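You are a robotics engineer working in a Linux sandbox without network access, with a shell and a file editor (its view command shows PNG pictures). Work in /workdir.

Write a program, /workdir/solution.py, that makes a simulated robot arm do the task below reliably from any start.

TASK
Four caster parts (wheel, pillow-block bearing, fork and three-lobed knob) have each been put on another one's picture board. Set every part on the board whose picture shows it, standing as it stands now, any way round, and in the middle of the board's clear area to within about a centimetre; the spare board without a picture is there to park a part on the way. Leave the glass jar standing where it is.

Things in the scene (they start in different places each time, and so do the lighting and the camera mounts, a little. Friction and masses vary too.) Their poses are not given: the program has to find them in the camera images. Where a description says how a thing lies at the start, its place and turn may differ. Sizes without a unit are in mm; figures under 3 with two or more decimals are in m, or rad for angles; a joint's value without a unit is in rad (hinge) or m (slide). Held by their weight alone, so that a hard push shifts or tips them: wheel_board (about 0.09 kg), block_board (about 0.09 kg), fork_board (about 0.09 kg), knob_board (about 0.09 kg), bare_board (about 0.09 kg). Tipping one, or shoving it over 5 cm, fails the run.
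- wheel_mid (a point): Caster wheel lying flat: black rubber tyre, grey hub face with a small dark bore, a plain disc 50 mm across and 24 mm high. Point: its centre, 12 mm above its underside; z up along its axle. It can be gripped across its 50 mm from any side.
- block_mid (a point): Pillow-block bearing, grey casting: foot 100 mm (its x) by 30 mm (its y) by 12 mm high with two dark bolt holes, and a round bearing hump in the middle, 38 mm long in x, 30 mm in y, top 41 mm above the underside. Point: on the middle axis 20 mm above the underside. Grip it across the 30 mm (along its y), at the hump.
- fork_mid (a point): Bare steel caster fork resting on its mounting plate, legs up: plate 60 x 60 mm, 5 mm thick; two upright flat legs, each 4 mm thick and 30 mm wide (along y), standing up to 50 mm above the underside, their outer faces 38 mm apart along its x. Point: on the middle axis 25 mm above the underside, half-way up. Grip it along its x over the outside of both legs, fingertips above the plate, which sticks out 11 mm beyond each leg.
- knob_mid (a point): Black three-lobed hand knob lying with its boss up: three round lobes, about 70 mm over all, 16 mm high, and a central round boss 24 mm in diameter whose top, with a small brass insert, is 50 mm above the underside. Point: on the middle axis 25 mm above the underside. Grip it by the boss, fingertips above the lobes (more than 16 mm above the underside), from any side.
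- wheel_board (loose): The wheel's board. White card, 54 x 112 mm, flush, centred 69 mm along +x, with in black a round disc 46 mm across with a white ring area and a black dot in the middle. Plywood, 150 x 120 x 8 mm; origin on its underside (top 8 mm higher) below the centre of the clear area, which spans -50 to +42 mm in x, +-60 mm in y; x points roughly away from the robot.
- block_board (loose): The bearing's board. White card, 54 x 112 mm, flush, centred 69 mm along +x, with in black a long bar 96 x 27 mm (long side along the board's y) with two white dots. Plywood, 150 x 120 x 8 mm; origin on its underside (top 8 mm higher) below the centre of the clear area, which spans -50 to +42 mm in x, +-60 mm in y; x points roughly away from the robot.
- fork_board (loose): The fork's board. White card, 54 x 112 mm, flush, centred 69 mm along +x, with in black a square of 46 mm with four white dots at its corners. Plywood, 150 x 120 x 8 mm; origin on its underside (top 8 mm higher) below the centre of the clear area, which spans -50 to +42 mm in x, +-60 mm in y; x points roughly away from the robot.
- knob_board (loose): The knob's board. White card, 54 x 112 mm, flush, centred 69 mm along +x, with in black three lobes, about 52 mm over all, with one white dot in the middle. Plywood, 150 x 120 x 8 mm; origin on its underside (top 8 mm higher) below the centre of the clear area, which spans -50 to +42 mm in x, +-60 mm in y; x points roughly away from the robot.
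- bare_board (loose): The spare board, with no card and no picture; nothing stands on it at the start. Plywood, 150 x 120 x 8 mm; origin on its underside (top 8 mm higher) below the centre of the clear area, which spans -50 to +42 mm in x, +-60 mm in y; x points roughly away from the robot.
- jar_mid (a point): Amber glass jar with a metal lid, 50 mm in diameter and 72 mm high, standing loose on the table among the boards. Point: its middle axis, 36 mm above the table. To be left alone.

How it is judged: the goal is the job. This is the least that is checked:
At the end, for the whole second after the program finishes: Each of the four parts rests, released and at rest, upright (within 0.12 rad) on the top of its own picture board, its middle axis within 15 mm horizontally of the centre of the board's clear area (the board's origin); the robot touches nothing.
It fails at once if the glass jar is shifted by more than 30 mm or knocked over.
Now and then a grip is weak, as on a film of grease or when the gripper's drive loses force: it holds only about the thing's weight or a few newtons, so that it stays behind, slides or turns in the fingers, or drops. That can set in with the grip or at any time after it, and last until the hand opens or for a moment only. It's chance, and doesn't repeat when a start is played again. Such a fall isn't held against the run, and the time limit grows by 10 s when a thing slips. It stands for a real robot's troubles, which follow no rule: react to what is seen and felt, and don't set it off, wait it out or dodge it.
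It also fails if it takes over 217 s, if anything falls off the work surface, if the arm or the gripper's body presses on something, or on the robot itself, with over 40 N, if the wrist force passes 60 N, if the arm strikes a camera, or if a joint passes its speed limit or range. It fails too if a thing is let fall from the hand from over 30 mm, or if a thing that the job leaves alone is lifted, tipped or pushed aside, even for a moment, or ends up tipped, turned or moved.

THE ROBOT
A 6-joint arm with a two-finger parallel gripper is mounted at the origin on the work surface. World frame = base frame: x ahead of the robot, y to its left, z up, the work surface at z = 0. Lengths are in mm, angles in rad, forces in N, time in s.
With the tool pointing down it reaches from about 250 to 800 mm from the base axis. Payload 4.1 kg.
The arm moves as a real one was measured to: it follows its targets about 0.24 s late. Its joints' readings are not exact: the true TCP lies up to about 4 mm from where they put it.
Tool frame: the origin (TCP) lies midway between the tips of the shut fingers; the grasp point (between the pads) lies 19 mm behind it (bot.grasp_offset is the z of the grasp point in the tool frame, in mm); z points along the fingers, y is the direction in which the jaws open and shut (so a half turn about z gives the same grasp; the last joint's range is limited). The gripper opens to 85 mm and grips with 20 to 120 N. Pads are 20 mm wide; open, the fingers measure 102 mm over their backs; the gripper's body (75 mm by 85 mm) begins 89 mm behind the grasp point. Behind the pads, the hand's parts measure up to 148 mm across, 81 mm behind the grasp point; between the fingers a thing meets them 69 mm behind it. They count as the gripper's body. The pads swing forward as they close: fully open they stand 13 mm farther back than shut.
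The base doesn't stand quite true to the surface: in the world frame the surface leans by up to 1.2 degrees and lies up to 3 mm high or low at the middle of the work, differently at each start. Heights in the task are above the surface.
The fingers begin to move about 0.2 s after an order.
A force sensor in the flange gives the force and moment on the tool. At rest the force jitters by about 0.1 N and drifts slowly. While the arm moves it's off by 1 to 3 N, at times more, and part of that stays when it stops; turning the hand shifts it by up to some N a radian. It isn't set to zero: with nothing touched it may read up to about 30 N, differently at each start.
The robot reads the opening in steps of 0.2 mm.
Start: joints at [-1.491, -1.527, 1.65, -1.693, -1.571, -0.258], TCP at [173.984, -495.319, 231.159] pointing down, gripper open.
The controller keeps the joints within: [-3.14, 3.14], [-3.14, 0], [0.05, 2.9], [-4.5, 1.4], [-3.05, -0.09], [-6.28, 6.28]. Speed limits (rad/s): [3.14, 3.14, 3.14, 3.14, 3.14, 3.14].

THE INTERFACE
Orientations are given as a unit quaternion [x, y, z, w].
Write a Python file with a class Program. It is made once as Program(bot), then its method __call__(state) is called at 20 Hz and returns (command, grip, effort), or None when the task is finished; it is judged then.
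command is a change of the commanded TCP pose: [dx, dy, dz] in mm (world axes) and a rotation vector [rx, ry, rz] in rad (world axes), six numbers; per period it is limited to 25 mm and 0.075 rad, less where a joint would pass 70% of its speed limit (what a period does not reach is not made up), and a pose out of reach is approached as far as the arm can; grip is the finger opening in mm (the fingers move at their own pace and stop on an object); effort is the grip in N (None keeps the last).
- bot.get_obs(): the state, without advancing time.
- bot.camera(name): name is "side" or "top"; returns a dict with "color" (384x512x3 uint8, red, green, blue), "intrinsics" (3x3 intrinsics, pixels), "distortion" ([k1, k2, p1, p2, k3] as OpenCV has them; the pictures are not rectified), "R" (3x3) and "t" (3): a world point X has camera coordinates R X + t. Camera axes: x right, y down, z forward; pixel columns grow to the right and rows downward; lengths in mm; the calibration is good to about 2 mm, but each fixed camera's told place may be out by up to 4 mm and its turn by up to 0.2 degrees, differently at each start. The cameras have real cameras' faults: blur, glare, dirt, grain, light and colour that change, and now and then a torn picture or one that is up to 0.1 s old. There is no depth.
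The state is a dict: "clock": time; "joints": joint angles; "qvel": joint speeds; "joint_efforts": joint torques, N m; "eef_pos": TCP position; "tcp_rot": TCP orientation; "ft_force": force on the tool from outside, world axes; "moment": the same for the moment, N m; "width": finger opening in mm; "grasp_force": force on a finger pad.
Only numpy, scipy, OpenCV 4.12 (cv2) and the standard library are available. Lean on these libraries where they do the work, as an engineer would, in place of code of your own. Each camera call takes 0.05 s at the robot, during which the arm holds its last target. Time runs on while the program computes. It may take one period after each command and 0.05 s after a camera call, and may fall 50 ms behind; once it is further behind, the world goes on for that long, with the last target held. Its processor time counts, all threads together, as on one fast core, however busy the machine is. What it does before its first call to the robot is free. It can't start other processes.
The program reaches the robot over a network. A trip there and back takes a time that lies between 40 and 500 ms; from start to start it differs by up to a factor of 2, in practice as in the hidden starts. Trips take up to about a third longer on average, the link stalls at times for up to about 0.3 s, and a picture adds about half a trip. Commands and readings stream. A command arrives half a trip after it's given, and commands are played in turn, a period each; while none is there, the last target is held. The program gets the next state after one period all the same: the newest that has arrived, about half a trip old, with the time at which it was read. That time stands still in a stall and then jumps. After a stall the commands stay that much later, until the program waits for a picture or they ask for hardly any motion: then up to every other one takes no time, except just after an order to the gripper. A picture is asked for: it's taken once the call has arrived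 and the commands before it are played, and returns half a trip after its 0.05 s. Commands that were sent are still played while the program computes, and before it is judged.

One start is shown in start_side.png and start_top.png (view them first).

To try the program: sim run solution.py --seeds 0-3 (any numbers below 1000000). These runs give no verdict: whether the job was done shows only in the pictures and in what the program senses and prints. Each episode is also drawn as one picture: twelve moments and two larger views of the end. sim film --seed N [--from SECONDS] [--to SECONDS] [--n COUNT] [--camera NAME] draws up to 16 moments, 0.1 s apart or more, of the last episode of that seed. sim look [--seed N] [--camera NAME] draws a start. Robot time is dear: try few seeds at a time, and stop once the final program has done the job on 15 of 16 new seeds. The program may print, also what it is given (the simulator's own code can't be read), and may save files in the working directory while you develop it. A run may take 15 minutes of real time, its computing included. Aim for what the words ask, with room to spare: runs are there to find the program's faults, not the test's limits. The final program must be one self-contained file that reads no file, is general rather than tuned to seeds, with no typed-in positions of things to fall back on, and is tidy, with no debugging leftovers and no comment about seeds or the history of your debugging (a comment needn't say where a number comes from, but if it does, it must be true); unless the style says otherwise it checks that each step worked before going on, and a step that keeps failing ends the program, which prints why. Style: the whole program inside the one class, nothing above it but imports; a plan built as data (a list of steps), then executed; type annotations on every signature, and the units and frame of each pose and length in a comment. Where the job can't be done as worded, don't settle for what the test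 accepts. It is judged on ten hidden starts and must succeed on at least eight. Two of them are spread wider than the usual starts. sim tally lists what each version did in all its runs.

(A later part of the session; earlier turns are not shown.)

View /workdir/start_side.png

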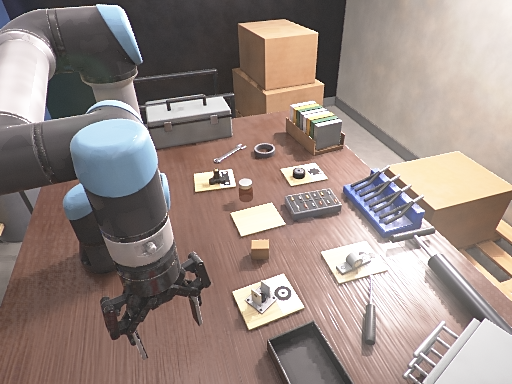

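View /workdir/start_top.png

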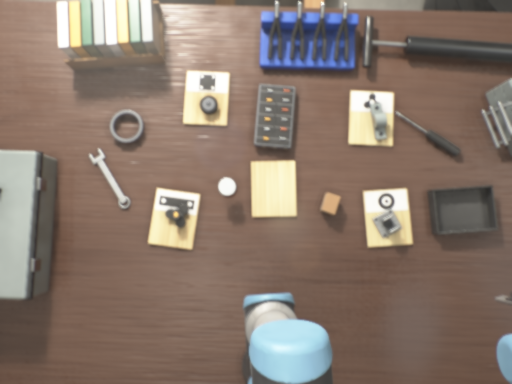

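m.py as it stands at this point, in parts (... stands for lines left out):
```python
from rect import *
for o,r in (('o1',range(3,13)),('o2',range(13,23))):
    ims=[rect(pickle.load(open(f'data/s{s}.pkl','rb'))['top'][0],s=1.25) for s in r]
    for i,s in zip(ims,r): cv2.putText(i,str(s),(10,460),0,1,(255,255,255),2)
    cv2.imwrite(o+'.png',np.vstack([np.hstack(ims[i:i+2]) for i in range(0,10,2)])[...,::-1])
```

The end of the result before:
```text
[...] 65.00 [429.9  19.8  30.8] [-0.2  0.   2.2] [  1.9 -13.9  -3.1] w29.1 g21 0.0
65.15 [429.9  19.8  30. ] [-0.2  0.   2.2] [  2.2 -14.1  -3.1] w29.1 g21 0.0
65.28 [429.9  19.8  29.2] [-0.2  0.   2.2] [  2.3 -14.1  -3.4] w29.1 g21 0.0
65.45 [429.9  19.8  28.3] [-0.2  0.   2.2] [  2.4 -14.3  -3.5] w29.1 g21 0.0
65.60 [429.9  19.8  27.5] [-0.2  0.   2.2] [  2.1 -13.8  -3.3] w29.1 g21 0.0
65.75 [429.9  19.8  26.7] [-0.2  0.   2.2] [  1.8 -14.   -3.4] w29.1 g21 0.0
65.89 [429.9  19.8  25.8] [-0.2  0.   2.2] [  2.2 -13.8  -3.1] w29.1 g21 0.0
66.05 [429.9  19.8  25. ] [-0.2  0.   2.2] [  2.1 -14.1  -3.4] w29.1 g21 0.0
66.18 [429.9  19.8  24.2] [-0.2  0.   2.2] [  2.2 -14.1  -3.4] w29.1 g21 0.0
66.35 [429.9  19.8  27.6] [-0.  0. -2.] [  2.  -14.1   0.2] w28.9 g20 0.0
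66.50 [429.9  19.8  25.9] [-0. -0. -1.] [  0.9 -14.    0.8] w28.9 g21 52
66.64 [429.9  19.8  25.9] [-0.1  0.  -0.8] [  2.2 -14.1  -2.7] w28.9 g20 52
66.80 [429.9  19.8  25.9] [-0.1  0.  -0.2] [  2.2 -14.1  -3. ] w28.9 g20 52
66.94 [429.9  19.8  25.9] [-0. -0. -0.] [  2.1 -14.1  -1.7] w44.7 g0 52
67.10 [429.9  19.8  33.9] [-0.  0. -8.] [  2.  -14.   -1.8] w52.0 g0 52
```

```bash
cd /workdir; cat > src.py <<'E'
import itertools
from collections import Counter
from collections.abc import Generator
from dataclasses import dataclass
from typing import Any

import cv2
import numpy as np
from scipy import optimize, spatial, special
from scipy.spatial.transform import Rotation


class Program:
    """Puts each caster part on the board that shows its picture.

    Units are mm, rad, N and s. The world frame is the robot's base frame. The table frame is the world
    frame tilted and raised so that the work surface is z = 0; heights and places are in the table frame
    unless a comment says otherwise.
      A "pose" is [x mm, y mm, yaw rad] in the table frame.
      A "hand" is the TCP's [x mm, y mm, z mm, yaw rad] in the table frame, the tool pointing down and
      the yaw being that of the axis along which the jaws shut.

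    Things are found by drawing their known shapes and fitting the drawing to the pictures. The plan is a
    list of steps; each step is a generator that yields one order to the robot per period.
    """

    @dataclass
    class Solid:
        """A convex prism."""
        ends: np.ndarray    # outlines of its two ends, 2 x n x 3 mm, in its owner's frame until it is posed
        cap: int            # material of the ends
        wall: int           # material of the sides
        layer: int          # higher layers are drawn over lower ones

    @dataclass
    class View:
        """An undistorted picture, or a window of one."""
        image: np.ndarray               # rows x columns x RGB
        matrix: np.ndarray              # 3 x 4, from table frame mm to pixels
        blur: float                     # standard deviation of the picture's blur, pixels
        mask: np.ndarray | None = None  # the pixels of a window that count

    @dataclass(eq=False)
    class Board:
        pose: np.ndarray        # pose of its origin
        picture: str | None     # the part that it shows; None for the spare board

    @dataclass
    class Part:
        pose: np.ndarray    # pose of its middle axis
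        base: float         # height of its underside, mm

    @dataclass(frozen=True)
    class Grip:
        """How a part is gripped; lengths and angles are in the part's frame."""
        width: float        # mm between the pads
        height: float       # mm from its underside up to the TCP
        top: float          # mm from its underside to its top
        spare: float        # mm higher that it can be gripped where room is tight
        axis: float | None  # rad from its x to the jaws' axis; None if any will do

    @dataclass
    class Hold:
        """What is known of the part that was last picked."""
        height: float                       # mm from its underside up to the TCP
        bias: np.ndarray                    # x and y of the bias at the pick, mm
        yaw: float                          # the hand's yaw at the pick, rad
        axis: float | None = None           # yaw of the part's grip axis, rad, if the fingers tell it
        turn: float | None = None           # rad that the hand turned to set it down; None if it wasn't
        left_at: np.ndarray | None = None   # x and y at which the fingers opened, mm

    @dataclass
    class Step:
        action: str     # "probe", "pick", "place", "release" or "check"
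        part: str       # "" for the probe
        board: "Program.Board"

    Order = tuple[list[float], float, float]  # change of pose (mm, rad, world frame), opening (mm), effort (N)
    Script = Generator[Order, None, Any]

    PARTS = ("fork", "wheel", "knob", "block")  # in order of preference for parking
    GRIPS = {"fork": Grip(38, 16, 50, 6, 0.0), "wheel": Grip(50, 5, 24, 0, None),
             "knob": Grip(24, 24, 50, 2, None), "block": Grip(30, 10, 41, 9, np.pi / 2)}
    SYMMETRY = {"fork": np.pi, "wheel": 0.0, "knob": 2 * np.pi / 3, "block": np.pi}  # rad; 0 if round
    BOARD_TOP = 8.0         # mm above the table
    BOARD_MIDDLE = 25.0     # mm from a board's origin to its middle, along its x

    MATERIALS = 14          # those from BODY on are the parts' greys
    TABLE, WOOD, EDGE, CARD, INK, BRASS, BODY, FLANK, DARK, CROWN, FACE, RISER, SLOPE, FOOT = range(MATERIALS)
    SUPERSAMPLE = 4
    # From RGB to brightness, yellow against blue, and green against purple.
    COLOUR_MIX = np.array([[0.4, 0.4, 0.4], [1.2, 0.0, -1.2], [-0.5, 1.0, -0.5]], np.float32)

    TRAVEL = 110.0          # mm, height of the empty TCP between places
    CLEAR = 92.0            # mm, height of a carried part's underside; the jar is 72 mm high
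    TOLERANCE = 7.0         # mm from a board's origin beyond which a part is set down again
    TIGHT = 3.0             # crowding beyond which the fingers open less and grip higher
    EFFORT, WEAK = 20.0, 15.0                                   # N: the grip, and the least that is trusted
    FREE_SPEED, CARRY_SPEED, LIFT_SPEED = 490.0, 300.0, 130.0   # mm/s
    TURN_SPEED = 1.4        # rad/s
    ACCELERATION = 700.0    # mm/s^2 on short moves
    RAMP = 0.5              # s to get up to speed on long moves
    PERIOD = 0.05           # s
    LAST_TOUCH_UP = 190.0   # s after which there is no time to centre a part again
    TRIES = 6               # picks of one part, parking included

    def __init__(self, bot: Any) -> None:
        self.bot = bot
        self.board_shape, self.part_shape = self.board_shapes(), self.part_shapes()
        self.edge_kernels = self.make_edge_kernels()
        self.table = np.eye(4)                                      # from table frame to world frame, mm
        self.camera_fix = {"top": np.eye(4), "side": np.eye(4)}     # mounting errors, mm, world frame
        self.told: dict[str, np.ndarray] = {}                       # from world frame mm to pixels, as told
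        self.views: dict[str, Program.View] = {}                    # the last look
        self.boards: list[Program.Board] = []
        self.parts: dict[str, Program.Part] = {}
        self.obstacles = np.zeros((0, 2))                           # x and y, mm
        self.bias = np.zeros(3)         # mm to add to a place seen by the cameras to get the TCP there
        self.evidence: list[tuple[np.ndarray, np.ndarray]] = []     # linear equations for the bias's x and y
        self.state: dict[str, Any] = {}
        self.target = np.zeros(4)                                   # the commanded hand
        self.sent = np.zeros(3), Rotation.identity()                # the same, mm, in the world frame
        self.lookout = np.zeros(4)                                  # a hand that leaves both cameras a clear view
        self.wrist = 0.0                # rad from the hand's bearing to its yaw, the wrist being mid-range
        self.opening = 85.0             # mm, as ordered
        self.hold: Program.Hold | None = None
        self.script = self.run()

    def __call__(self, state: dict[str, Any]) -> Order | None:
        self.state = state
        try:
            return next(self.script, None)
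        except RuntimeError as error:
            print(f"Stopped at {state['clock']:.0f} s: {error}.")
            return None

    # ------------------------------------------------------------------ the plan

    def run(self) -> Script:
        """Surveys, plans and executes; the rest of the plan is made anew from what each check finds."""
        self.survey()
        self.resync()
        self.lookout = self.target
        self.wrist = self.target[3] - np.arctan2(self.target[1], self.target[0])
        spare = next(board for board in self.boards if board.picture is None)
        steps, tries = [self.Step("probe", "", spare)] + self.plan(), Counter()
        while steps:
            step = steps.pop(0)
            if step.action == "pick":
                tries[step.part] += 1
                if tries[step.part] > self.TRIES:
                    raise RuntimeError(f"the {step.part} is still not in its place after {self.TRIES} tries")
                miss = np.linalg.norm(self.offset(step.board, self.parts[step.part].pose)[:2])
                if miss < 2 * self.TOLERANCE and self.state["clock"] > self.LAST_TOUCH_UP:
                    raise RuntimeError(f"the {step.part} is {miss:.0f} mm off centre, with no time left to move it")
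            trouble = yield from getattr(self, step.action)(step)
            if trouble:
                print(f"At {self.state['clock']:.0f} s {trouble}.")
                steps = [self.Step(action, step.part, step.board) for action in ("release", "check")]
            elif step.action == "check":
                steps = self.plan()
        print(f"Done at {self.state['clock']:.0f} s: each part was seen in the middle of its own board.")

    def plan(self) -> list[Step]:
        """The steps that bring every part to its board, by way of the spare where parts block each other."""
        homes = {board.picture: board for board in self.boards}
        where = {name: part.pose for name, part in self.parts.items()}

        def blocks(name: str, board: Program.Board) -> bool:
            under = self.board_under(where[name])
            return under is board or (under is None and np.linalg.norm(where[name][:2] - board.pose[:2]) < 115)

        astray = [name for name in self.PARTS if np.linalg.norm(where[name][:2] - homes[name].pose[:2]) > self.TOLERANCE]
        steps = []
        while astray:
            blockers = {name: [other for other in where if other != name and blocks(other, homes[name])]
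                        for name in astray}
            ready = [name for name in astray if not blockers[name]]
            if ready:
                name = ready[np.argmin([blocks(name, homes[name]) for name in ready])]  # mere centring comes last
                board = homes[name]
                astray.remove(name)
            else:
                choice = [name for name in astray if any(name in others for others in blockers.values())]
                name = choice[np.argmin([self.crowding(self.grip_pose(name), name) > self.TIGHT for name in choice])]
                board = homes[None]
            where[name] = board.pose
            steps += [self.Step(action, name, board) for action in ("pick", "place", "release", "check")]
        return steps

    # ------------------------------------------------------------------ the steps; each returns its trouble, if any

    def probe(self, step: Step) -> Script:
        """Touches the board with the shut fingers, which tells the bias in height."""
        self.opening = 0.0
        yield from self.glide(self.hand_over(self.roomiest(step.board.pose, ""), self.TRAVEL), self.FREE_SPEED)
        yield from self.settle(10.0)
        yield from self.glide(self.at_height(self.BOARD_TOP + 11), self.LIFT_SPEED)
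        height = yield from self.touch_down(self.BOARD_TOP + 3, self.BOARD_TOP - 14)
        if height is None:
            raise RuntimeError("the spare board is not where it was seen")
        self.bias[2] = height - self.BOARD_TOP
        self.log("probe", self.bias[2])
        yield from self.glide(self.at_height(self.TRAVEL), self.CARRY_SPEED)

    def pick(self, step: Step) -> Script:
        """Grips the part and lifts it."""
        name, grip, pose = step.part, self.GRIPS[step.part], self.grip_pose(step.part)
        tight = self.crowding(pose, name) > self.TIGHT
        level = self.BOARD_TOP + grip.height + (grip.spare if tight else 0)  # mm; clears a board's edge anywhere
        over = self.hand_over(pose, self.TRAVEL)
        self.hold = hold = self.Hold(level - self.parts[name].base, self.bias[:2].copy(), over[3], axis=over[3])
        self.opening = grip.width + (22 if tight else 32)
        yield from self.glide(over, self.FREE_SPEED)
        yield from self.settle(10.0)
        yield from self.glide(self.at_height(level + self.bias[2]), self.LIFT_SPEED)
        yield from self.settle(1.0)
        yield from self.set_fingers(0.0)
        self.log("grip", name, self.state["width"], self.state["grasp_force"], "tight" if tight else "")
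        if abs(self.state["width"] - grip.width) > 5:
            hold.axis += np.pi / 2
            return f"the fingers shut to {self.state['width']:.0f} mm on the {name}, not to {grip.width:.0f}"
        if self.state["grasp_force"] < self.WEAK:
            return f"the grip on the {name} was weak"
        lift = self.glide(self.at_height(self.CLEAR + hold.height + self.bias[2]), self.LIFT_SPEED)
        if not (yield from self.while_holding(lift, self.settle(25.0))):
            return f"the {name} slipped out as it was lifted"
        if self.state["grasp_force"] < self.WEAK:
            yield from self.lower(name, level + self.bias[2])
            return f"the grip on the {name} weakened, so it was put back"
        return None

    def place(self, step: Step) -> Script:
        """Carries the part to the board and lowers it until it stands."""
        name, hold = step.part, self.hold
        turn = 0.0 if self.evidence else np.pi  # rad; a half turn shows the bias in both x and y
        over = self.hand_over(self.roomiest(step.board.pose, name), self.CLEAR + hold.height, turn)
        hold.axis = None
        if not (yield from self.while_holding(self.follow(self.route(name, over), self.CARRY_SPEED), self.settle(15.0))):
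            return f"the {name} slipped out on the way"
        if not (yield from self.lower(name, self.BOARD_TOP + hold.height + self.bias[2])):
            return f"the {name} was not felt to land"
        hold.axis, hold.turn = over[3], over[3] - hold.yaw
        return None

    def release(self, step: Step) -> Script:
        """Opens the fingers and rises clear."""
        self.hold.left_at = self.hand()[:2] - self.bias[:2]
        yield from self.set_fingers(self.GRIPS[step.part].width + 22)
        yield from self.glide(self.at_height(self.TRAVEL), self.CARRY_SPEED)

    def check(self, step: Step) -> Script:
        """Moves out of the cameras' way and sees where the part has got to, and whether anything else has moved."""
        name, hold = step.part, self.hold
        yield from self.glide(self.lookout, self.FREE_SPEED)
        yield from self.settle(80.0)
        self.look(name, np.r_[hold.left_at, self.parts[name].pose[2] + (hold.turn or 0.0)], hold.turn is not None)
        pose = self.parts[name].pose
        if name == "fork" and hold.axis is not None:  # the fingers know its quarter turn better than the cameras
            pose[2] = hold.axis + self.wrap(pose[2] - hold.axis, np.pi / 2)
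        miss = pose[:2] - step.board.pose[:2]
        if hold.turn is not None and np.linalg.norm(miss) < 22:
            self.learn_bias(hold, miss)
        self.log("placed", name, miss, "bias", self.bias)
        yield self.order(self.target)

    def learn_bias(self, hold: Hold, miss: np.ndarray) -> None:
        """Updates the bias from the miss (x and y, mm) of a part that was just set down.

        The jaws centre a part along their axis, while across it the part keeps the arm's error at the pick.
        """
        effect = np.eye(2) - np.outer(self.turn(hold.yaw + hold.turn)[:2, 1], self.turn(hold.yaw)[:2, 1])
        self.evidence.append((effect, effect @ hold.bias - miss))
        effects, sums = zip(*self.evidence, (0.4 * np.eye(2), np.zeros(2)))
        self.bias[:2] = np.linalg.lstsq(np.vstack(effects), np.concatenate(sums), rcond=None)[0]

    # ------------------------------------------------------------------ room for the hand

    def things(self, but: str) -> np.ndarray:
        """Points (n x 2, mm) of the obstacles and of all parts but the named one."""
        others = [self.disc(*part.pose[:2], 35) for name, part in self.parts.items() if name != but]
        return np.vstack([self.obstacles, *others])

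    def crowding(self, pose: np.ndarray, name: str) -> float:
        """How closely things other than the named part stand to open fingers at pose, the jaws along its yaw."""
        local = np.abs((self.things(name) - pose[:2]) @ self.turn(pose[2])[:2, :2])
        gaps = np.linalg.norm(np.maximum(local - [70, 20], 0), axis=1)  # mm from the fingers' outline
        return np.exp(-gaps / 10).sum()

    def roomiest(self, pose: np.ndarray, name: str) -> np.ndarray:
        """The pose, turned no further than it takes to give the fingers room."""
        turns = np.linspace(-np.pi / 2, np.pi / 2, 12, endpoint=False)
        return pose + [0, 0, turns[np.argmin([self.crowding(pose + [0, 0, t], name) + t ** 2 for t in turns])]]

    def grip_pose(self, name: str) -> np.ndarray:
        """The pose at which to grip the part; its yaw is that of the jaws' axis."""
        pose, axis = self.parts[name].pose, self.GRIPS[name].axis
        return self.roomiest(np.r_[pose[:2], 0], name) if axis is None else pose + [0, 0, axis]

    def hand_over(self, pose: np.ndarray, z: float, turn: float | None = None) -> np.ndarray:
        """The hand that puts the TCP at height z (mm) over a pose seen by the cameras, the jaws along its yaw.

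        Of the yaws that do, it has the one that is about turn (rad) from the present one, or else the
        one nearest the middle of the wrist's range.
        """
        neutral = np.arctan2(pose[1], pose[0]) + self.wrist
        yaws = neutral + self.wrap(pose[2] - neutral, np.pi) + np.pi * np.array([0, -1, 1])
        costs = 0.1 * np.abs(yaws - neutral)
        if turn is not None:
            costs += np.abs(np.abs(yaws - self.target[3]) - turn)
        return np.r_[np.r_[pose[:2], z] + self.bias, yaws[costs.argmin()]]

    def route(self, name: str, goal: np.ndarray) -> np.ndarray:
        """A path of hands to the goal hand that is short and, where it can, passes over no other thing."""
        line = np.linspace(self.target, goal, 60)
        along = np.linspace(0, 1, len(line))[:, None]
        sideways = self.turn(np.arctan2(goal[1] - self.target[1], goal[0] - self.target[0]))[:2, 1]
        widest = max(np.abs(line[:, 1]).max(), *(abs(board.pose[1]) for board in self.boards))  # mm in y
        farthest = max(line[:, 0].max(), 600)  # mm in x
        tree, best = spatial.KDTree(self.things(name)), (np.inf, line)
        for first, second in itertools.product(range(-360, 361, 60), repeat=2):  # Bezier control points, mm sideways
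            curve = line[:, :2] + 3 * along * (1 - along) * (first * (1 - along) + second * along) * sideways
            x, y = curve[1:-1].T
            allowed = np.all((x > 220) & (np.hypot(x, y) > 290) & (x <= farthest) & (np.abs(y) <= widest))
            hazard = special.expit((55 - tree.query(curve[1:], distance_upper_bound=150)[0]) / 12)
            cost = np.linalg.norm(np.diff(curve, axis=0), axis=1) @ (0.25 + hazard)
            if cost < best[0] and (allowed or first == second == 0):
                best = cost, np.c_[curve, line[:, 2:]]
        return best[1]

    # ------------------------------------------------------------------ moving

    @staticmethod
    def wrap(angle: float, period: float = 2 * np.pi) -> float:
        """The angle (rad) brought to within half a period of zero."""
        return (angle + period / 2) % period - period / 2

    def hand(self) -> np.ndarray:
        """The measured hand; its yaw is counted on from the commanded one."""
        place = np.linalg.solve(self.table, np.r_[self.state["eef_pos"], 1])[:3]
        jaws = self.table[:3, :3].T @ Rotation.from_quat(self.state["tcp_rot"]).as_matrix()[:, 1]
        return np.r_[place, self.target[3] + self.wrap(np.arctan2(jaws[1], jaws[0]) - self.target[3])]

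    def at_height(self, z: float) -> np.ndarray:
        """The commanded hand, raised or lowered to z (mm)."""
        return np.array([*self.target[:2], z, self.target[3]])

    def resync(self) -> None:
        """Takes the resting arm's measured pose for the commanded one."""
        self.sent = np.array(self.state["eef_pos"]), Rotation.from_quat(self.state["tcp_rot"])
        self.target = self.hand()

    def order(self, hand: np.ndarray) -> Order:
        """The order that takes the commanded pose to this hand."""
        place = (self.table @ np.r_[hand[:3], 1])[:3]
        attitude = Rotation.from_matrix(self.table[:3, :3] @ self.turn(hand[3] - np.pi / 2) @ np.diag([-1, 1, -1]))
        command = np.r_[place - self.sent[0], (attitude * self.sent[1].inv()).as_rotvec()]
        self.sent, self.target = (place, attitude), hand.copy()
        return command.tolist(), self.opening, self.EFFORT

    def follow(self, path: np.ndarray, speed: float) -> Script:
        """Moves along a path of hands (n x 4) at up to speed (mm/s), with a ramp at either end."""
        strides = np.linalg.norm(np.diff(path[:, :3], axis=0), axis=1)
        swings, twists = np.diff(np.arctan2(path[:, 1], path[:, 0])), np.diff(path[:, 3])
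        turns = np.abs([swings, twists, (twists - swings) / 1.3]).max(0)  # rad of the base, the tool and the wrist
        times = np.r_[0, np.cumsum(np.maximum(strides / speed, turns / self.TURN_SPEED) + 1e-6)]
        ramp = min(np.sqrt(strides.sum() / self.ACCELERATION), self.RAMP)
        paces = np.convolve(*(np.ones(int(t / self.PERIOD) + 1) for t in (max(times[-1], ramp), ramp)))
        for moment in np.cumsum(paces) / paces.sum() * times[-1]:
            yield self.order(np.array([np.interp(moment, times, values) for values in path.T]))

    def glide(self, goal: np.ndarray, speed: float) -> Script:
        """Moves to the goal hand on an arc about the base, at up to speed (mm/s)."""
        start, end = ([np.hypot(h[0], h[1]), np.arctan2(h[1], h[0]), h[2], h[3]] for h in (self.target, goal))
        radius, bearing, z, yaw = np.linspace(start, end, 60).T
        yield from self.follow(np.c_[radius * np.cos(bearing), radius * np.sin(bearing), z, yaw], speed)

    def settle(self, tolerance: float) -> Script:
        """Waits until the arm is within tolerance (mm) of its target, making up any motion that was cut short."""
        goal = self.target
        for _ in range(3):
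            for _ in range(round(2.5 / self.PERIOD)):
                miss = self.hand() - goal
                if np.linalg.norm(miss[:3]) < tolerance and abs(miss[3]) < 0.01 + tolerance / 100:
                    return
                yield self.order(goal)
            self.log("resync", miss)
            self.resync()
            yield from self.glide(goal, self.LIFT_SPEED)
        raise RuntimeError(f"the arm does not get to {goal[:3].round()} mm")

    def set_fingers(self, opening: float) -> Script:
        """Orders the opening (mm) and waits until the fingers have reached it or have stopped on something."""
        self.opening = opening
        start, first, widths = self.state["clock"], self.state["width"], {}
        while self.state["clock"] < start + 3.0:
            yield self.order(self.target)
            now, width = self.state["clock"], self.state["width"]
            widths[now] = width
            recent = [w for t, w in widths.items() if t > now - 0.22]
            if abs(width - opening) < 1.5 or (abs(width - first) > 2 and len(recent) > 2 and np.ptp(recent) < 0.3):
                return

    def holding(self) -> bool:
        """Whether anything keeps the fingers from shutting; the narrowest part is 24 mm across."""
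        return self.state["width"] > 12

    def while_holding(self, *scripts: Script) -> Script:
        """Runs the scripts in turn while the part is between the fingers; returns whether it stayed there."""
        for order in itertools.chain(*scripts):
            yield order
            if not self.holding():
                self.log("LOST", self.state["width"], self.state["grasp_force"], self.hand())
                return False
        return True

    def touch_down(self, likely: float, lowest: float) -> Script:
        """Sinks until the tool feels support; returns the TCP's height there, or None if it got to lowest (mm).

        The arm stops late and is stiffer the nearer the base, so the pace is set by the force that the
        overshoot would build, and is about halved close to the likely height (mm). Above that it takes a
        firmer push to stop, which levels a part that hangs askew.
        """
        yield from self.settle(0.7)
        rest = []
        for _ in range(4):
            yield self.order(self.target)
            rest.append(self.state["ft_force"][2])
        give = min(np.sum(self.target[:2] ** 2) / 4e6, 0.12)  # mm per N
        while (height := self.hand()[2]) > lowest + 0.5:
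            if self.state["ft_force"][2] - np.median(rest) > (6.0 if height > likely + 5 else 2.5):
                for rise in (2.0, 1.0, 0.3):  # mm
                    yield self.order(self.at_height(height + rise))
                return height
            lead = give * (60.0 if self.target[2] > likely + 3 else 32.0)  # mm that the target may run ahead
            z = max(self.target[2] - lead / 0.5 * self.PERIOD, height - lead, lowest)
            yield self.order(self.at_height(min(z, self.target[2])))
        return None

    def lower(self, name: str, level: float) -> Script:
        """Lowers the held part until it stands, which is due at the TCP height level (mm); returns whether it does.

        It may have slid down in the fingers, so the whole length by which it could hang lower is felt for.
        """
        slack = max(self.GRIPS[name].top - self.hold.height - 6, 10)  # mm
        if not (yield from self.while_holding(self.glide(self.at_height(level + slack), self.LIFT_SPEED))):
            return False
        height = yield from self.touch_down(level, level - 11)
        self.log("down", None if height is None else height - level, self.state["width"], self.state["grasp_force"])
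        return height is not None and self.holding()

    # ------------------------------------------------------------------ the first look

    def survey(self) -> None:
        """Finds the boards, their pictures, the parts, what stands around them and the table frame."""
        self.views = views = {name: self.photograph(name, 3) for name in ("top", "side")}
        top = views["top"]
        self.boards = self.find_boards(top)
        spreads = []  # of the colours on each board; the spare one is the plainest
        for board in self.boards:
            board.pose = self.fit_board(top, board)
            crop = self.window(top, self.board_solids(board), 0)
            spreads.append(crop.image[self.draw(crop, self.board_solids(board))[..., self.WOOD] > 0.99].std(0).sum())
        self.calibrate(views)
        self.parts = self.identify(views, [self.boards[k] for k in np.argsort(spreads)[1:]])
        for board in self.boards:
            board.pose = self.fit_board(top, board)
        self.calibrate(views)  # again, now that the cards and parts can be drawn too
        self.parts = {name: self.refine(views, name, part) for name, part in self.parts.items()}
        self.obstacles = self.find_obstacles(top)

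    def make_edge_kernels(self) -> dict[float, list[np.ndarray]]:
        """For each yaw (rad), filters on a 3 mm grid for inside minus outside along a board's four edges."""
        grid = np.mgrid[-40:41, -40:41] * 3.0
        kernels = {}
        for yaw in np.radians(np.arange(-60, 61, 4)):
            local = np.tensordot(self.turn(yaw)[:2, :2].T, grid, 1)
            beyond = np.abs(local) - np.array([75, 60])[:, None, None]  # mm outside the edges
            kernels[yaw] = []
            for axis, sign in itertools.product((0, 1), (-1, 1)):
                beside = (sign * local[axis] > 0) & (beyond[1 - axis] < -4)
                step = beside * beyond[axis] * np.exp(-beyond[axis] ** 2 / 50)
                inside, outside = np.maximum(-step, 0), np.maximum(step, 0)
                kernels[yaw].append((inside / inside.sum() - outside / outside.sum()).astype(np.float32))
        return kernels

    def find_boards(self, top: View) -> list[Board]:
        """The five bright rectangles of a board's size in front of the robot."""
        cell, corner, size = 3.0, np.array([150.0, -651.0]), (434, 260)  # mm, mm, cells along y and x
        plane = np.array([[0, cell, corner[0]], [cell, 0, corner[1]], [0, 0, self.BOARD_TOP], [0, 0, 1]])
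        bright = cv2.warpPerspective(top.image[..., 1], top.matrix @ plane, size, borderMode=cv2.BORDER_REPLICATE,
                                     flags=cv2.INTER_LINEAR | cv2.WARP_INVERSE_MAP)
        scores = []
        for kernels in self.edge_kernels.values():
            edges = np.array([cv2.filter2D(bright, -1, kernel) for kernel in kernels])
            scores.append(edges.min(0) + edges.mean(0))
        score, yaws = np.max(scores, axis=0), np.array(list(self.edge_kernels))[np.argmax(scores, axis=0)]
        boards = []
        for _ in range(len(self.PARTS) + 1):
            row, column = np.unravel_index(score.argmax(), score.shape)
            if score[row, column] < 40:
                raise RuntimeError(f"only {len(boards)} boards are to be seen")
            yaw = yaws[row, column]
            origin = corner + cell * np.array([row, column]) - self.BOARD_MIDDLE * self.turn(yaw)[:2, 0]
            boards.append(self.Board(np.r_[origin, yaw], None))
            cv2.circle(score, (int(column), int(row)), int(105 / cell), 0.0, -1)
        return boards

    def fit_board(self, view: View, board: Board, start: np.ndarray | None = None) -> np.ndarray:
        """The pose, near start or else its present one, at which this view shows the board and its load."""
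        shape, start = self.loaded_shape(board), board.pose if start is None else start
        return self.fit([self.window(view, self.posed(shape, start), 5)], [], shape, start)

    def sight_board(self, side: View, board: Board) -> np.ndarray:
        """The pose at which the side camera sees the board, which may be up to 28 mm off along its line of sight."""
        sight = board.pose[:2] - self.eye(side.matrix)[:2]
        starts = [board.pose + np.r_[d * sight / np.linalg.norm(sight), 0] for d in range(-28, 29, 7)]
        crop, shape = self.window(side, self.board_solids(board), 8), self.loaded_shape(board)
        return self.fit_board(side, board, starts[np.argmin([self.cost([crop], self.posed(shape, s)) for s in starts])])

    @staticmethod
    def rigid(shift: np.ndarray, rotation: np.ndarray, pivot: np.ndarray) -> np.ndarray:
        """4 x 4 motion in the world frame: the rotation vector (rad) about the pivot (mm), then the shift (mm)."""
        motion = np.eye(4)
        motion[:3, :3] = Rotation.from_rotvec(rotation).as_matrix()
        motion[:3, 3] = pivot - motion[:3, :3] @ pivot + shift
        return motion

    def calibrate(self, views: dict[str, View]) -> None:
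        """Finds the table frame and the cameras' mounting errors that make both cameras agree on the boards."""
        def corners(poses: np.ndarray) -> np.ndarray:
            return np.array([self.posed(self.board_shape[None], pose)[0].ends[1] for pose in poses])

        poses = np.array([board.pose for board in self.boards])
        sighted = {"top": poses, "side": np.array([self.sight_board(views["side"], b) for b in self.boards])}
        seen = {name: self.project(view.matrix, corners(sighted[name])) for name, view in views.items()}
        eyes = {name: self.eye(matrix) for name, matrix in self.told.items()}
        middle = np.r_[poses[:, :2].mean(0), 0]

        def unpack(x: np.ndarray) -> tuple[np.ndarray, dict[str, np.ndarray], np.ndarray]:
            """The table frame, the cameras' errors and the boards' poses; x[:15] counts expected spreads (mm, rad)."""
            table = self.rigid(np.r_[0, 0, 2.0 * x[0]], np.r_[0.012 * x[1:3], 0], middle)
            fixes = {name: self.rigid(2.0 * error[:3], 0.0017 * error[3:], eyes[name])
                     for name, error in zip(views, x[3:15].reshape(2, 6))}
            return table, fixes, poses + x[15:].reshape(-1, 3) * [1, 1, 0.01]

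        def errors(x: np.ndarray) -> np.ndarray:
            table, fixes, moved = unpack(x)
            points = corners(moved)
            misses = np.ravel([self.project(self.told[name] @ fixes[name] @ table, points) - seen[name]
                               for name in views]) / 0.5
            return np.r_[misses / (1 + misses ** 2) ** 0.25, x[:15]]

        result = optimize.least_squares(errors, np.zeros(15 + poses.size), max_nfev=15)
        self.table, self.camera_fix, _ = unpack(result.x)
        self.log("cal", result.x[:3], result.cost)
        before = views["top"].matrix
        for name, view in views.items():
            view.matrix = self.told[name] @ self.camera_fix[name] @ self.table
        for thing in [*self.boards, *self.parts.values()]:
            pixel = self.project(before, np.r_[thing.pose[:2], self.BOARD_TOP])
            thing.pose[:2] = self.unproject(views["top"], pixel, self.BOARD_TOP)[0]

    def identify(self, views: dict[str, View], boards: list[Board]) -> dict[str, Part]:
        """Gives the four picture boards their pictures and returns the parts that stand on them."""
        count = len(self.PARTS)
        costs, found = np.zeros((count, count, count)), {}  # by board, part and picture
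        room = [self.prism(self.box(self.BOARD_MIDDLE, 0, 150, 120), 0, 35, self.WOOD, self.WOOD, 0)]
        for b, board in enumerate(boards):
            crops = [self.window(view, self.posed(room, board.pose), 2) for view in views.values()]
            grounds = [self.posed(self.board_shape[picture], board.pose) for picture in self.PARTS]
            surprises = [self.surprise(crops[0], ground, 0.0) for ground in grounds]
            centre = self.Part(board.pose + 15 * self.turn(board.pose[2])[:, 0], self.BOARD_TOP)
            for p, name in enumerate(self.PARTS):
                rough = self.search_part(crops[0], surprises, name, centre, 65.0)
                trials = [(ground, self.Part(pose, centre.base)) for ground, poses in zip(grounds, rough) for pose in poses]
                ground, part = trials[np.argmin([self.cost(crops, g + self.part_solids(name, q)) for g, q in trials])]
                part.pose = self.fit(crops[:1], ground, self.part_shape[name], part.pose, part.base)
                costs[b, p], found[b, p] = [self.cost(crops, g + self.part_solids(name, part)) for g in grounds], part
        orders = list(itertools.permutations(range(count)))
        _, loads, pictures = min((costs[range(count), p, q].sum(), p, q) for p in orders for q in orders)
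        self.log("margin", np.diff(np.sort([costs[range(count), p, q].sum() for p in orders for q in orders])[:2])[0])
        for board, picture in zip(boards, pictures):
            board.picture = self.PARTS[picture]
        return {self.PARTS[p]: found[b, p] for b, p in enumerate(loads)}

    def find_obstacles(self, top: View) -> np.ndarray:
        """Points (n x 2, mm) of whatever else stands out from the table, taken to be 50 mm high."""
        image = cv2.GaussianBlur(top.image, (0, 0), 1.0)
        solids = [solid for board in self.boards for solid in self.posed(self.loaded_shape(board), board.pose)]
        known = self.cover(top, solids, 3)
        bare = cv2.medianBlur(np.where(known[..., None], np.median(image, axis=(0, 1)), image).astype(np.uint8), 61)
        ratio = image / (bare + 1.0)
        odd = (ratio.max(2) > 1.25) | (np.ptp(ratio, axis=2) > 0.2)
        odd = cv2.morphologyEx((odd & ~known).astype(np.uint8), cv2.MORPH_OPEN, np.ones((3, 3), np.uint8))
        return self.unproject(top, np.argwhere(odd[::2, ::2])[:, ::-1] * 2, 50.0)

    # ------------------------------------------------------------------ later looks

    def look(self, name: str, left_at: np.ndarray, set_down: bool) -> None:
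        """Finds the part, which left the hand at about the pose left_at, and updates the other parts and the boards."""
        for _ in range(2):
            views = {"top": self.photograph("top", 3), "side": self.photograph("side", 1)}
            top = views["top"]
            change = self.changes(top, name)
            found = [self.locate(views, change, name, left_at, 20.0)] if set_down else []
            if not found or self.presence(change, name, found[0]) < 0.5:
                found += [self.locate(views, change, name, guess, 40.0)
                          for guess in [left_at, *self.changed_places(change)]]
            presences = np.array([self.presence(change, name, part) for part in found])
            self.log("seek", *[(p.pose.round(1), round(float(s), 2)) for p, s in zip(found, presences)])
            best = np.argmax(presences - 0.05 * np.arange(len(found)))  # the earlier guesses are the likelier
            if presences[best] > (0.2 if set_down else 0.3) and self.in_area(found[best].pose):
                break
        else:
            raise RuntimeError(f"the {name} is not to be seen within reach")
        self.parts[name] = found[best]
        for other, part in self.parts.items():
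            if other != name and self.presence(change, other, part) > 0.3:
                self.parts[other] = self.locate(views, self.changes(top, other), other, part.pose, 40.0)
                self.log("MOVED", other, self.parts[other].pose - part.pose)
        for board in self.boards:
            board.pose = self.fit_board(top, board)
        self.reread_pictures(top)
        self.views = views

    def changes(self, top: View, name: str) -> View:
        """Per pixel, from 0 to 1, how plainly it differs from the last look with the named part taken away."""
        new, old = (cv2.GaussianBlur(view.image, (0, 0), 1.0) for view in (top, self.views["top"]))
        gain = cv2.medianBlur(np.clip(128 * (new + 1) / (old + 1) + 0.5, 0, 255).astype(np.uint8), 71) / np.float32(128)
        change = np.min([np.linalg.norm((new - np.minimum(old * g, 255)) @ self.COLOUR_MIX.T, axis=2)
                         for g in (gain, 1)], axis=0) / 25
        solids = self.part_solids(name, self.parts[name])
        was, crop = self.cover(top, solids, 7), self.window(top, solids, 14)
        unexplained = np.sqrt(self.surprise(crop, self.ground_near(self.parts[name].pose, name), 1.0)) / 35
        change[was] = cv2.warpAffine(unexplained, (top.matrix @ np.linalg.pinv(crop.matrix))[:2], was.shape[::-1])[was]
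        return self.View(np.clip(change - 0.3, 0, 1), top.matrix, top.blur)

    def presence(self, change: View, name: str, part: Part) -> float:
        """The mean change under the part."""
        under = self.window(change, self.part_solids(name, part), 0)
        return under.image[under.mask].mean()

    def changed_places(self, change: View) -> list[np.ndarray]:
        """Poses of up to three part-sized spots of change in the area of work."""
        score = cv2.GaussianBlur(change.image, (0, 0), 6)
        peaks = np.argwhere((score == cv2.dilate(score, np.ones((25, 25), np.uint8))) & (score > 0.25))
        poses = [np.r_[self.unproject(change, peak[::-1], 20.0)[0], 0]
                 for peak in peaks[np.argsort(-score[tuple(peaks.T)])]]
        return [pose for pose in poses if self.in_area(pose)][:3]

    def in_area(self, pose: np.ndarray) -> bool:
        """Whether a pose is on a board, or near the boards and within reach."""
        origins = np.array([board.pose[:2] for board in self.boards])
        near = np.all((origins.min(0) - [220, 130] < pose[:2]) & (pose[:2] < origins.max(0) + 130))  # margins in mm
        return self.board_under(pose) is not None or bool(near and 260 < np.hypot(*pose[:2]) < 790)

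    def locate(self, views: dict[str, View], change: View, name: str, guess: np.ndarray, reach: float) -> Part:
        """The part, sought where the picture has changed within reach (mm) of the guessed pose."""
        def standing(pose: np.ndarray) -> Program.Part:
            return self.Part(pose, self.BOARD_TOP if self.board_under(pose) else 0.0)

        ground = self.ground_near(guess, name)
        room = self.posed([self.prism(self.disc(0, 0, reach + 50), 0, 35, self.WOOD, self.WOOD, 0)], guess)
        crops = [self.window(view, room, 1) for view in views.values()]
        surprise = self.surprise(crops[0], ground, 1.0) * cv2.dilate(self.window(change, room, 1).image, None)
        rough = self.search_part(crops[0], [surprise], name, standing(guess), reach)[0]
        trials = [standing(pose) for pose in [guess, *rough]]
        costs = [self.cost(crops, ground + self.part_solids(name, trial)) for trial in trials]
        return standing(self.refine(views, name, trials[np.argmin(costs)]).pose)

    def reread_pictures(self, top: View) -> None:
        """Corrects the picture of any board whose card, with no part over it now, plainly shows another."""
        pictured = [board for board in self.boards if board.picture]
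        loaded = [self.board_under(part.pose) for part in self.parts.values()]
        for board in (board for board in pictured if board not in loaded):
            crops = [self.window(top, self.board_solids(board), 1)]
            costs = [self.cost(crops, self.posed(self.board_shape[other.picture], board.pose)) for other in pictured]
            if min(costs) < costs[pictured.index(board)] - 0.3:
                other = pictured[np.argmin(costs)]
                self.log("SWAP", board.picture, other.picture)
                board.picture, other.picture = other.picture, board.picture

    # ------------------------------------------------------------------ fitting drawings to pictures

    def surprise(self, crop: View, ground: list[Solid], off_board: float) -> np.ndarray:
        """Per pixel, the squared difference from the ground and its shadows, times off_board beside the boards."""
        shares = self.draw(crop, ground)
        colours = np.tile(np.median(crop.image, axis=(0, 1)), (self.MATERIALS, 1))
        for material, rank in ((self.TABLE, 50), (self.WOOD, 60), (self.CARD, 70), (self.INK, 20)):
            seen = crop.image[shares[..., material] > 0.7]
            if len(seen):
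                colours[material] = np.percentile(seen, rank, axis=0)
        drawn, table = shares @ colours, shares[..., self.TABLE]
        shade = np.clip((crop.image / (drawn + 1)).max(2), 1 - 0.4 * (shares[..., self.WOOD] + table), 1)[..., None]
        error = (crop.image - drawn * (0.3 + 0.7 * shade)) @ self.COLOUR_MIX.T
        return (error ** 2).sum(2) * ((1 - table - shares[..., self.EDGE]) ** 2 + off_board * table ** 2)

    def search_part(self, crop: View, surprises: list[np.ndarray], name: str, around: Part,
                    reach: float) -> list[list[np.ndarray]]:
        """For each map of surprise, a few rough poses within reach (mm) of around at which the part explains it best."""
        pixels = np.mgrid[:crop.image.shape[0], :crop.image.shape[1]][::-1].reshape(2, -1).T
        places = self.unproject(crop, pixels, around.base)
        allowed = np.linalg.norm(places - around.pose[:2], axis=1) < reach
        anchor_point = np.r_[around.pose[:2], around.base]
        bright, yellow, _ = cv2.split(crop.image @ self.COLOUR_MIX.T)
        energy = bright ** 2 + np.maximum(yellow, 0) ** 2
        candidates = [[] for _ in surprises]
        for yaw in np.arange(0, self.SYMMETRY[name] + 0.01, 0.2):
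            solids = self.posed(self.part_shape[name], np.r_[around.pose[:2], yaw], around.base)
            stamp = self.window(crop, solids, 0)
            anchor = tuple(int(v) for v in np.rint(self.project(stamp.matrix, anchor_point)))
            shares = self.draw(stamp, solids)
            inside = (shares[..., self.TABLE] < 0.4).astype(np.float32)
            left = cv2.filter2D(energy, -1, inside, anchor=anchor)  # what the best greys leave unexplained
            basis, strengths, _ = np.linalg.svd((shares * inside[..., None]).reshape(-1, self.MATERIALS), False)
            for vector in basis.T[strengths > 0.5]:
                left -= cv2.filter2D(bright, -1, vector.reshape(inside.shape), anchor=anchor) ** 2
            for found, surprise in zip(candidates, surprises):
                gain = cv2.filter2D(surprise, -1, inside, anchor=anchor) - left
                best = np.where(allowed, gain.ravel(), -np.inf).argmax()
                found.append((gain.flat[best], *places[best], yaw))
        return [[np.array(c[1:]) for c in sorted(found, reverse=True)[:4]] for found in candidates]

    def refine(self, views: dict[str, View], name: str, part: Part) -> Part:
        """The part fitted in both views; the fork, which from above hides a quarter turn, is tried both ways."""
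        ground, shape = self.ground_near(part.pose, name), self.part_shape[name]
        starts = [part.pose + [0, 0, turn] for turn in ((0, np.pi / 2) if name == "fork" else (0,))]
        room = [solid for start in starts for solid in self.posed(shape, start, part.base)]
        crops = [self.window(view, room, 4) for view in views.values()]
        poses = [self.fit(crops, ground, shape, start, part.base) for start in starts]
        costs = [self.cost(crops, ground + self.posed(shape, pose, part.base)) for pose in poses]
        return self.Part(poses[np.argmin(costs)], part.base)

    def fit(self, crops: list[View], ground: list[Solid], shape: list[Solid], start: np.ndarray,
            base: float = 0.0) -> np.ndarray:
        """The pose near start at which the shape, at height base (mm), best matches the one or two windows."""
        unit = np.array([1.0, 1.0, 0.03])  # mm, mm, rad

        def errors(step: np.ndarray) -> np.ndarray:
            solids = ground + self.posed(shape, start + step * unit, base)
            return np.concatenate([self.mismatch(crop, solids).ravel() * weight
                                   for crop, weight in zip(crops, (1.0, 0.6))] + [0.05 * step])

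        def slopes(step: np.ndarray) -> np.ndarray:
            """Whole steps either way, as a drawing doesn't change with tiny ones."""
            return np.transpose([errors(step + d) - errors(step - d) for d in np.eye(3)]) / 2

        return start + unit * optimize.least_squares(errors, np.zeros(3), slopes, x_scale=5.0, max_nfev=7, ftol=2e-3).x

    def cost(self, crops: list[View], solids: list[Solid]) -> float:
        """The log of the mismatch, summed over the windows."""
        return sum(np.log((self.mismatch(crop, solids) ** 2).sum()) for crop in crops)

    def mismatch(self, crop: View, solids: list[Solid]) -> np.ndarray:
        """Picture minus drawing over the window's mask (pixels x 3), outliers and shadows damped.

        Each material gets the colour that suits the picture best, except that no part has the yellow of wood.
        Colours mix as the squares of the pixel values do, and may be brighter than the camera can show.
        """
        shares, seen = self.draw(crop, solids)[crop.mask], crop.image[crop.mask].T / 255
        clipped, slope = seen > 0.97, np.maximum(seen, 0.2) ** -2
        weight = slope
        for _ in range(3):
            weighted = shares.T * weight[:, None, :]
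            colours = np.linalg.solve(weighted @ shares + 0.01 * np.eye(self.MATERIALS, dtype=np.float32),
                                      weighted @ seen[..., None] ** 2)[..., 0].clip(0.002, 4.0)
            drawn = np.sqrt(colours @ shares.T)
            misses = ((seen - np.minimum(drawn, 1)) ** 2).sum(0)
            weight = slope / np.sqrt(1 + misses / 0.12 ** 2) * np.where(clipped & (drawn > seen), np.float32(0.02), 1)
        greys = colours[:, self.BODY:]
        greys[2] = np.maximum(greys[2], 0.85 * greys[:2].max(0))
        drawn = np.sqrt(colours @ shares.T)
        darkest = 1 - 0.45 * shares[:, self.WOOD] - 0.2 * shares[:, self.CARD]
        shade = np.where(clipped.any(0), 1, np.clip((seen / drawn).max(0), darkest, 1))
        error = (seen - 0.3 * np.minimum(drawn, 1) - 0.7 * np.minimum(drawn * shade, 1)).T @ self.COLOUR_MIX.T / 0.15
        return error / (1 + (error ** 2).sum(1, keepdims=True)) ** 0.25

    # ------------------------------------------------------------------ pictures and drawings

    def photograph(self, camera: str, count: int) -> View:
        """The median of count pictures; three leave out a torn one and some of the grain."""
        shots = [self.bot.camera(camera) for _ in range(count)]
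        lens = np.asarray(shots[0]["intrinsics"], float)
        image = np.median([shot["color"] for shot in shots], axis=0).astype(np.float32)
        image = cv2.GaussianBlur(cv2.undistort(image, lens, np.asarray(shots[0]["distortion"], float)), (0, 0), 0.5)
        self.told[camera] = lens @ np.c_[shots[0]["R"], shots[0]["t"]]
        matrix = self.told[camera] @ self.camera_fix[camera] @ self.table
        return self.View(image, matrix, {"top": 1.1, "side": 0.7}[camera])

    @staticmethod
    def project(matrix: np.ndarray, points: np.ndarray) -> np.ndarray:
        """Pixels (column, row) of points (... x 3, mm, in the frame that the matrix projects from)."""
        rays = points @ matrix[:, :3].T + matrix[:, 3]
        return rays[..., :2] / rays[..., 2:]

    @staticmethod
    def eye(matrix: np.ndarray) -> np.ndarray:
        """Where the camera is, mm in the frame that the matrix projects from."""
        return -np.linalg.solve(matrix[:, :3], matrix[:, 3])

    @staticmethod
    def unproject(view: View, pixels: np.ndarray, height: float) -> np.ndarray:
        """The x and y (mm) of what is seen at pixels (n x 2) if it lies at height (mm)."""
        plane = np.c_[view.matrix[:, :2], view.matrix[:, 2] * height + view.matrix[:, 3]]
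        return cv2.perspectiveTransform(np.asarray(pixels, float).reshape(1, -1, 2), np.linalg.inv(plane))[0]

    def window(self, view: View, solids: list[Solid], margin: int) -> View:
        """The piece of the picture around the solids, masked to them and a margin in pixels."""
        pixels = self.project(view.matrix, np.concatenate([s.ends.reshape(-1, 3) for s in solids]))
        low = np.floor(pixels.min(0)) - margin - 1
        size = (np.ceil(pixels.max(0)) + margin + 2 - low).astype(int)
        shift = np.array([[1, 0, -low[0]], [0, 1, -low[1]], [0, 0, 1]])
        image = cv2.warpAffine(view.image, shift[:2], tuple(size), borderMode=cv2.BORDER_REPLICATE)
        crop = self.View(image, shift @ view.matrix, view.blur)
        crop.mask = self.cover(crop, solids, margin)
        return crop

    def cover(self, view: View, solids: list[Solid], margin: int) -> np.ndarray:
        """Mask of the pixels that the solids cover, grown by a margin in pixels."""
        covered = (self.draw(view, solids)[..., self.TABLE] < 0.5).astype(np.uint8)
        return cv2.dilate(covered, cv2.getStructuringElement(cv2.MORPH_ELLIPSE, (2 * margin + 1,) * 2)) > 0

    def draw(self, view: View, solids: list[Solid]) -> np.ndarray:
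        """Each material's share of each pixel (rows x columns x materials), blurred as the picture is."""
        rows, columns, fine = *view.image.shape[:2], self.SUPERSAMPLE
        eye = self.eye(view.matrix)
        ranges = [np.linalg.norm(s.ends.mean(1) - eye, axis=1) for s in solids]
        canvas = np.full((rows * fine, columns * fine), self.TABLE, np.uint8)
        for _, _, k in sorted((s.layer, -r[0], k) for k, (s, r) in enumerate(zip(solids, ranges))):
            solid = solids[k]
            ends = np.rint(((self.project(view.matrix, solid.ends) + 0.5) * fine - 0.5) * 16).astype(np.int32)
            cv2.fillConvexPoly(canvas, cv2.convexHull(ends.reshape(-1, 2)), solid.wall, shift=4)
            cv2.fillConvexPoly(canvas, ends[ranges[k].argmin()], solid.cap, shift=4)
        cells = np.arange(rows * fine)[:, None] // fine * columns + np.arange(columns * fine) // fine
        counts = np.bincount((cells * self.MATERIALS + canvas).ravel(), minlength=rows * columns * self.MATERIALS)
        return cv2.GaussianBlur(counts.reshape(rows, columns, -1).astype(np.float32) / fine ** 2, (0, 0), view.blur)

    # ------------------------------------------------------------------ shapes

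    @staticmethod
    def turn(yaw: float) -> np.ndarray:
        """3 x 3 rotation by yaw (rad) about z."""
        c, s = np.cos(yaw), np.sin(yaw)
        return np.array([[c, -s, 0], [s, c, 0], [0, 0, 1]])

    def posed(self, solids: list[Solid], pose: np.ndarray, base: float = 0.0) -> list[Solid]:
        """The solids with their origin moved to pose and to the height base (mm)."""
        turn, shift = self.turn(pose[2]).T, np.array([pose[0], pose[1], base])
        return [self.Solid(s.ends @ turn + shift, s.cap, s.wall, s.layer) for s in solids]

    def offset(self, board: Board, pose: np.ndarray) -> np.ndarray:
        """The pose as [x mm, y mm, yaw rad] in the board's frame."""
        return self.turn(board.pose[2]).T @ (pose - board.pose)

    def board_under(self, pose: np.ndarray) -> Board | None:
        for board in self.boards:
            x, y, _ = self.offset(board, pose)
            if abs(x - self.BOARD_MIDDLE) < 75 and abs(y) < 60:  # half its length and width, mm
                return board
        return None

    def board_solids(self, board: Board) -> list[Solid]:
        return self.posed(self.board_shape[board.picture], board.pose)

    def part_solids(self, name: str, part: Part) -> list[Solid]:
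        return self.posed(self.part_shape[name], part.pose, part.base)

    def loaded_shape(self, board: Board) -> list[Solid]:
        """The solids of the board and of the parts on it, mm in the board's frame."""
        return self.board_shape[board.picture] + [
            solid for name, part in self.parts.items() if self.board_under(part.pose) is board
            for solid in self.posed(self.part_shape[name], self.offset(board, part.pose), part.base)]

    def ground_near(self, pose: np.ndarray, but: str) -> list[Solid]:
        """The solids of the boards and parts within 220 mm of pose, but for the named part."""
        things = [(board.pose, self.board_solids(board)) for board in self.boards]
        things += [(part.pose, self.part_solids(name, part)) for name, part in self.parts.items() if name != but]
        return [solid for at, solids in things if np.linalg.norm(at[:2] - pose[:2]) < 220 for solid in solids]

    @staticmethod
    def disc(x: float, y: float, radius: float) -> np.ndarray:
        """Outline (n x 2, mm) of a circle."""
        angles = np.linspace(0, 2 * np.pi, 20, endpoint=False)
        return np.c_[x + radius * np.cos(angles), y + radius * np.sin(angles)]

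    @staticmethod
    def box(x: float, y: float, length: float, width: float) -> np.ndarray:
        """Outline (4 x 2, mm) of a rectangle, its length along x."""
        return np.array([[1, 1], [-1, 1], [-1, -1], [1, -1]]) * [length / 2, width / 2] + [x, y]

    def prism(self, outline: np.ndarray, low: float, high: float, cap: int, wall: int, layer: int) -> Solid:
        """The outline (mm) drawn out from z = low to z = high (mm)."""
        return self.Solid(np.array([np.c_[outline, np.full(len(outline), z)] for z in (low, high)]), cap, wall, layer)

    def board_shapes(self) -> dict[str | None, list[Solid]]:
        """The solids of the board with each picture, mm in the board's frame."""
        disc, box, prism, top = self.disc, self.box, self.prism, self.BOARD_TOP
        thirds = np.arange(3) * 2 * np.pi / 3
        pictures = {  # outlines in black, in white over that, and in black again; mm from the card's centre
            "wheel": ([disc(0, 0, 23)], [disc(0, 0, 14)], [disc(0, 0, 4.5)]),
            "block": ([box(0, 0, 27, 96)], [disc(0, y, 7) for y in (-36, 36)]),
            "fork": ([box(0, 0, 46, 46)], [disc(x, y, 5) for x in (-16.5, 16.5) for y in (-16.5, 16.5)]),
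            "knob": ([disc(0, 0, 12)] + [disc(16 * np.cos(a), 16 * np.sin(a), 10) for a in thirds], [disc(0, 0, 6.5)])}
        shapes = {None: [prism(box(self.BOARD_MIDDLE, 0, 150, 120), 0, top, self.WOOD, self.EDGE, -5)]}
        for name, coats in pictures.items():
            shapes[name] = shapes[None] + [prism(box(69, 0, 54, 112), top, top, self.CARD, self.CARD, -4)]
            for k, (coat, paint) in enumerate(zip(coats, (self.INK, self.CARD, self.INK))):
                shapes[name] += [prism(outline + [69, 0], top, top, paint, paint, k - 3) for outline in coat]
        return shapes

    def part_shapes(self) -> dict[str, list[Solid]]:
        """The solids of each part, mm in its own frame from the middle of its underside."""
        disc, box, prism = self.disc, self.box, self.prism
        body, flank, dark, crown, riser = self.BODY, self.FLANK, self.DARK, self.CROWN, self.RISER
        hump = []  # in three slices, as each catches the light differently
        for left, right, material in ((-19, -7, riser), (-7, 7, crown), (7, 19, self.SLOPE)):
            xs = np.linspace(left, right, 5)
            arch = np.r_[np.c_[xs, 22 + np.sqrt(19 ** 2 - xs ** 2)], [[right, 12], [left, 12]]]
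            hump.append(prism(arch, -15, 15, self.FACE, material, 2))
            hump[-1].ends = hump[-1].ends[..., [0, 2, 1]]
        return {
            "wheel": [prism(disc(0, 0, 25), 0, 24, body, flank, 0),
                      prism(disc(0, 0, 17), 24, 24, crown, crown, 1),
                      prism(disc(0, 0, 5), 24, 24, dark, dark, 2)],
            "block": [prism(box(-25, 0, 50, 30), 0, 12, body, flank, 0),
                      prism(box(25, 0, 50, 30), 0, 12, self.FOOT, flank, 0),
                      *(prism(disc(x, 0, 5.5), 12, 12, dark, dark, 1) for x in (-36, 36)),
                      *hump],
            "fork": [prism(box(0, 0, 60, 60), 0, 5, body, flank, 0),
                     *(prism(disc(x, y, 3.5), 5, 5, dark, dark, 1) for x in (-23, 23) for y in (-23, 23)),
                     prism(disc(0, 0, 13), 5, 11, dark, dark, 2),
                     *(prism(box(x, 0, 4, 30), 5, 50, crown, riser, 2) for x in (-17, 17))],
            "knob": [*(prism(disc(21 * np.cos(a), 21 * np.sin(a), 15), 0, 16, body, flank, 0)
                       for a in np.arange(3) * 2 * np.pi / 3),
                     prism(disc(0, 0, 17), 16, 16, body, body, 1),
                     prism(disc(0, 0, 12), 16, 50, body, flank, 2),
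                     prism(disc(0, 0, 6), 50, 50, self.BRASS, self.BRASS, 3)]}
E
cat > b.sh <<'E'
grep -v 'self\.log(' src.py > solution.py; cat src.py p_dev.py > dev.py
E
bash b.sh; awk 'length>120{print FILENAME":"FNR": "length}' solution.py; bash docap.sh 48-79 >/dev/null
cat > off2.py <<'E'
import os;os.environ['M']='src'
from off import *
def one(s):
    p=Program(Bot(pickle.load(open(f'data/s{s}.pkl','rb'))));L=[];p.log=lambda *a:L.append(a);p.survey()
    own=[n for n,q in p.parts.items() if p.board_under(q.pose).picture==n]
    r=[]
    for n in p.PARTS:
        q=p.parts[n];b=p.board_under(q.pose)
        r.append(overlay(p,p.views['top'],p.board_solids(b)+p.part_solids(n,q),np.r_[b.pose[:2]+[25,0],8],k=3))
    q=p.parts['fork'];b=p.board_under(q.pose)
    r.append(overlay(p,p.views['side'],p.board_solids(b)[:1]+p.part_solids('fork',q),np.r_[b.pose[:2]+[25,0],8],k=3))
    r=np.hstack(r);cv2.putText(r,str(s),(2,25),0,.9,(255,255,255),2)
    return s,L[1][1],L[2][2],L[2][1]*[2,.69,.69],own,len(p.plan())//4,r,max(np.hypot(*b.pose[:2]) for b in p.boards),min(np.hypot(*b.pose[:2]) for b in p.boards)
R=Pool(4).map(one,range(80))
for r in R:
    if r[1]<.4 or r[2]>12 or r[4]: print(*r[:6])
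print(max(r[7] for r in R),min(r[8] for r in R))
W=sorted(R[48:],key=lambda r:r[1]-.02*r[2])[:8]
cv2.imwrite('o.png',np.vstack([r[6] for r in W])[...,::-1])
E
OMP_NUM_THREADS=1 python3 off2.py
```

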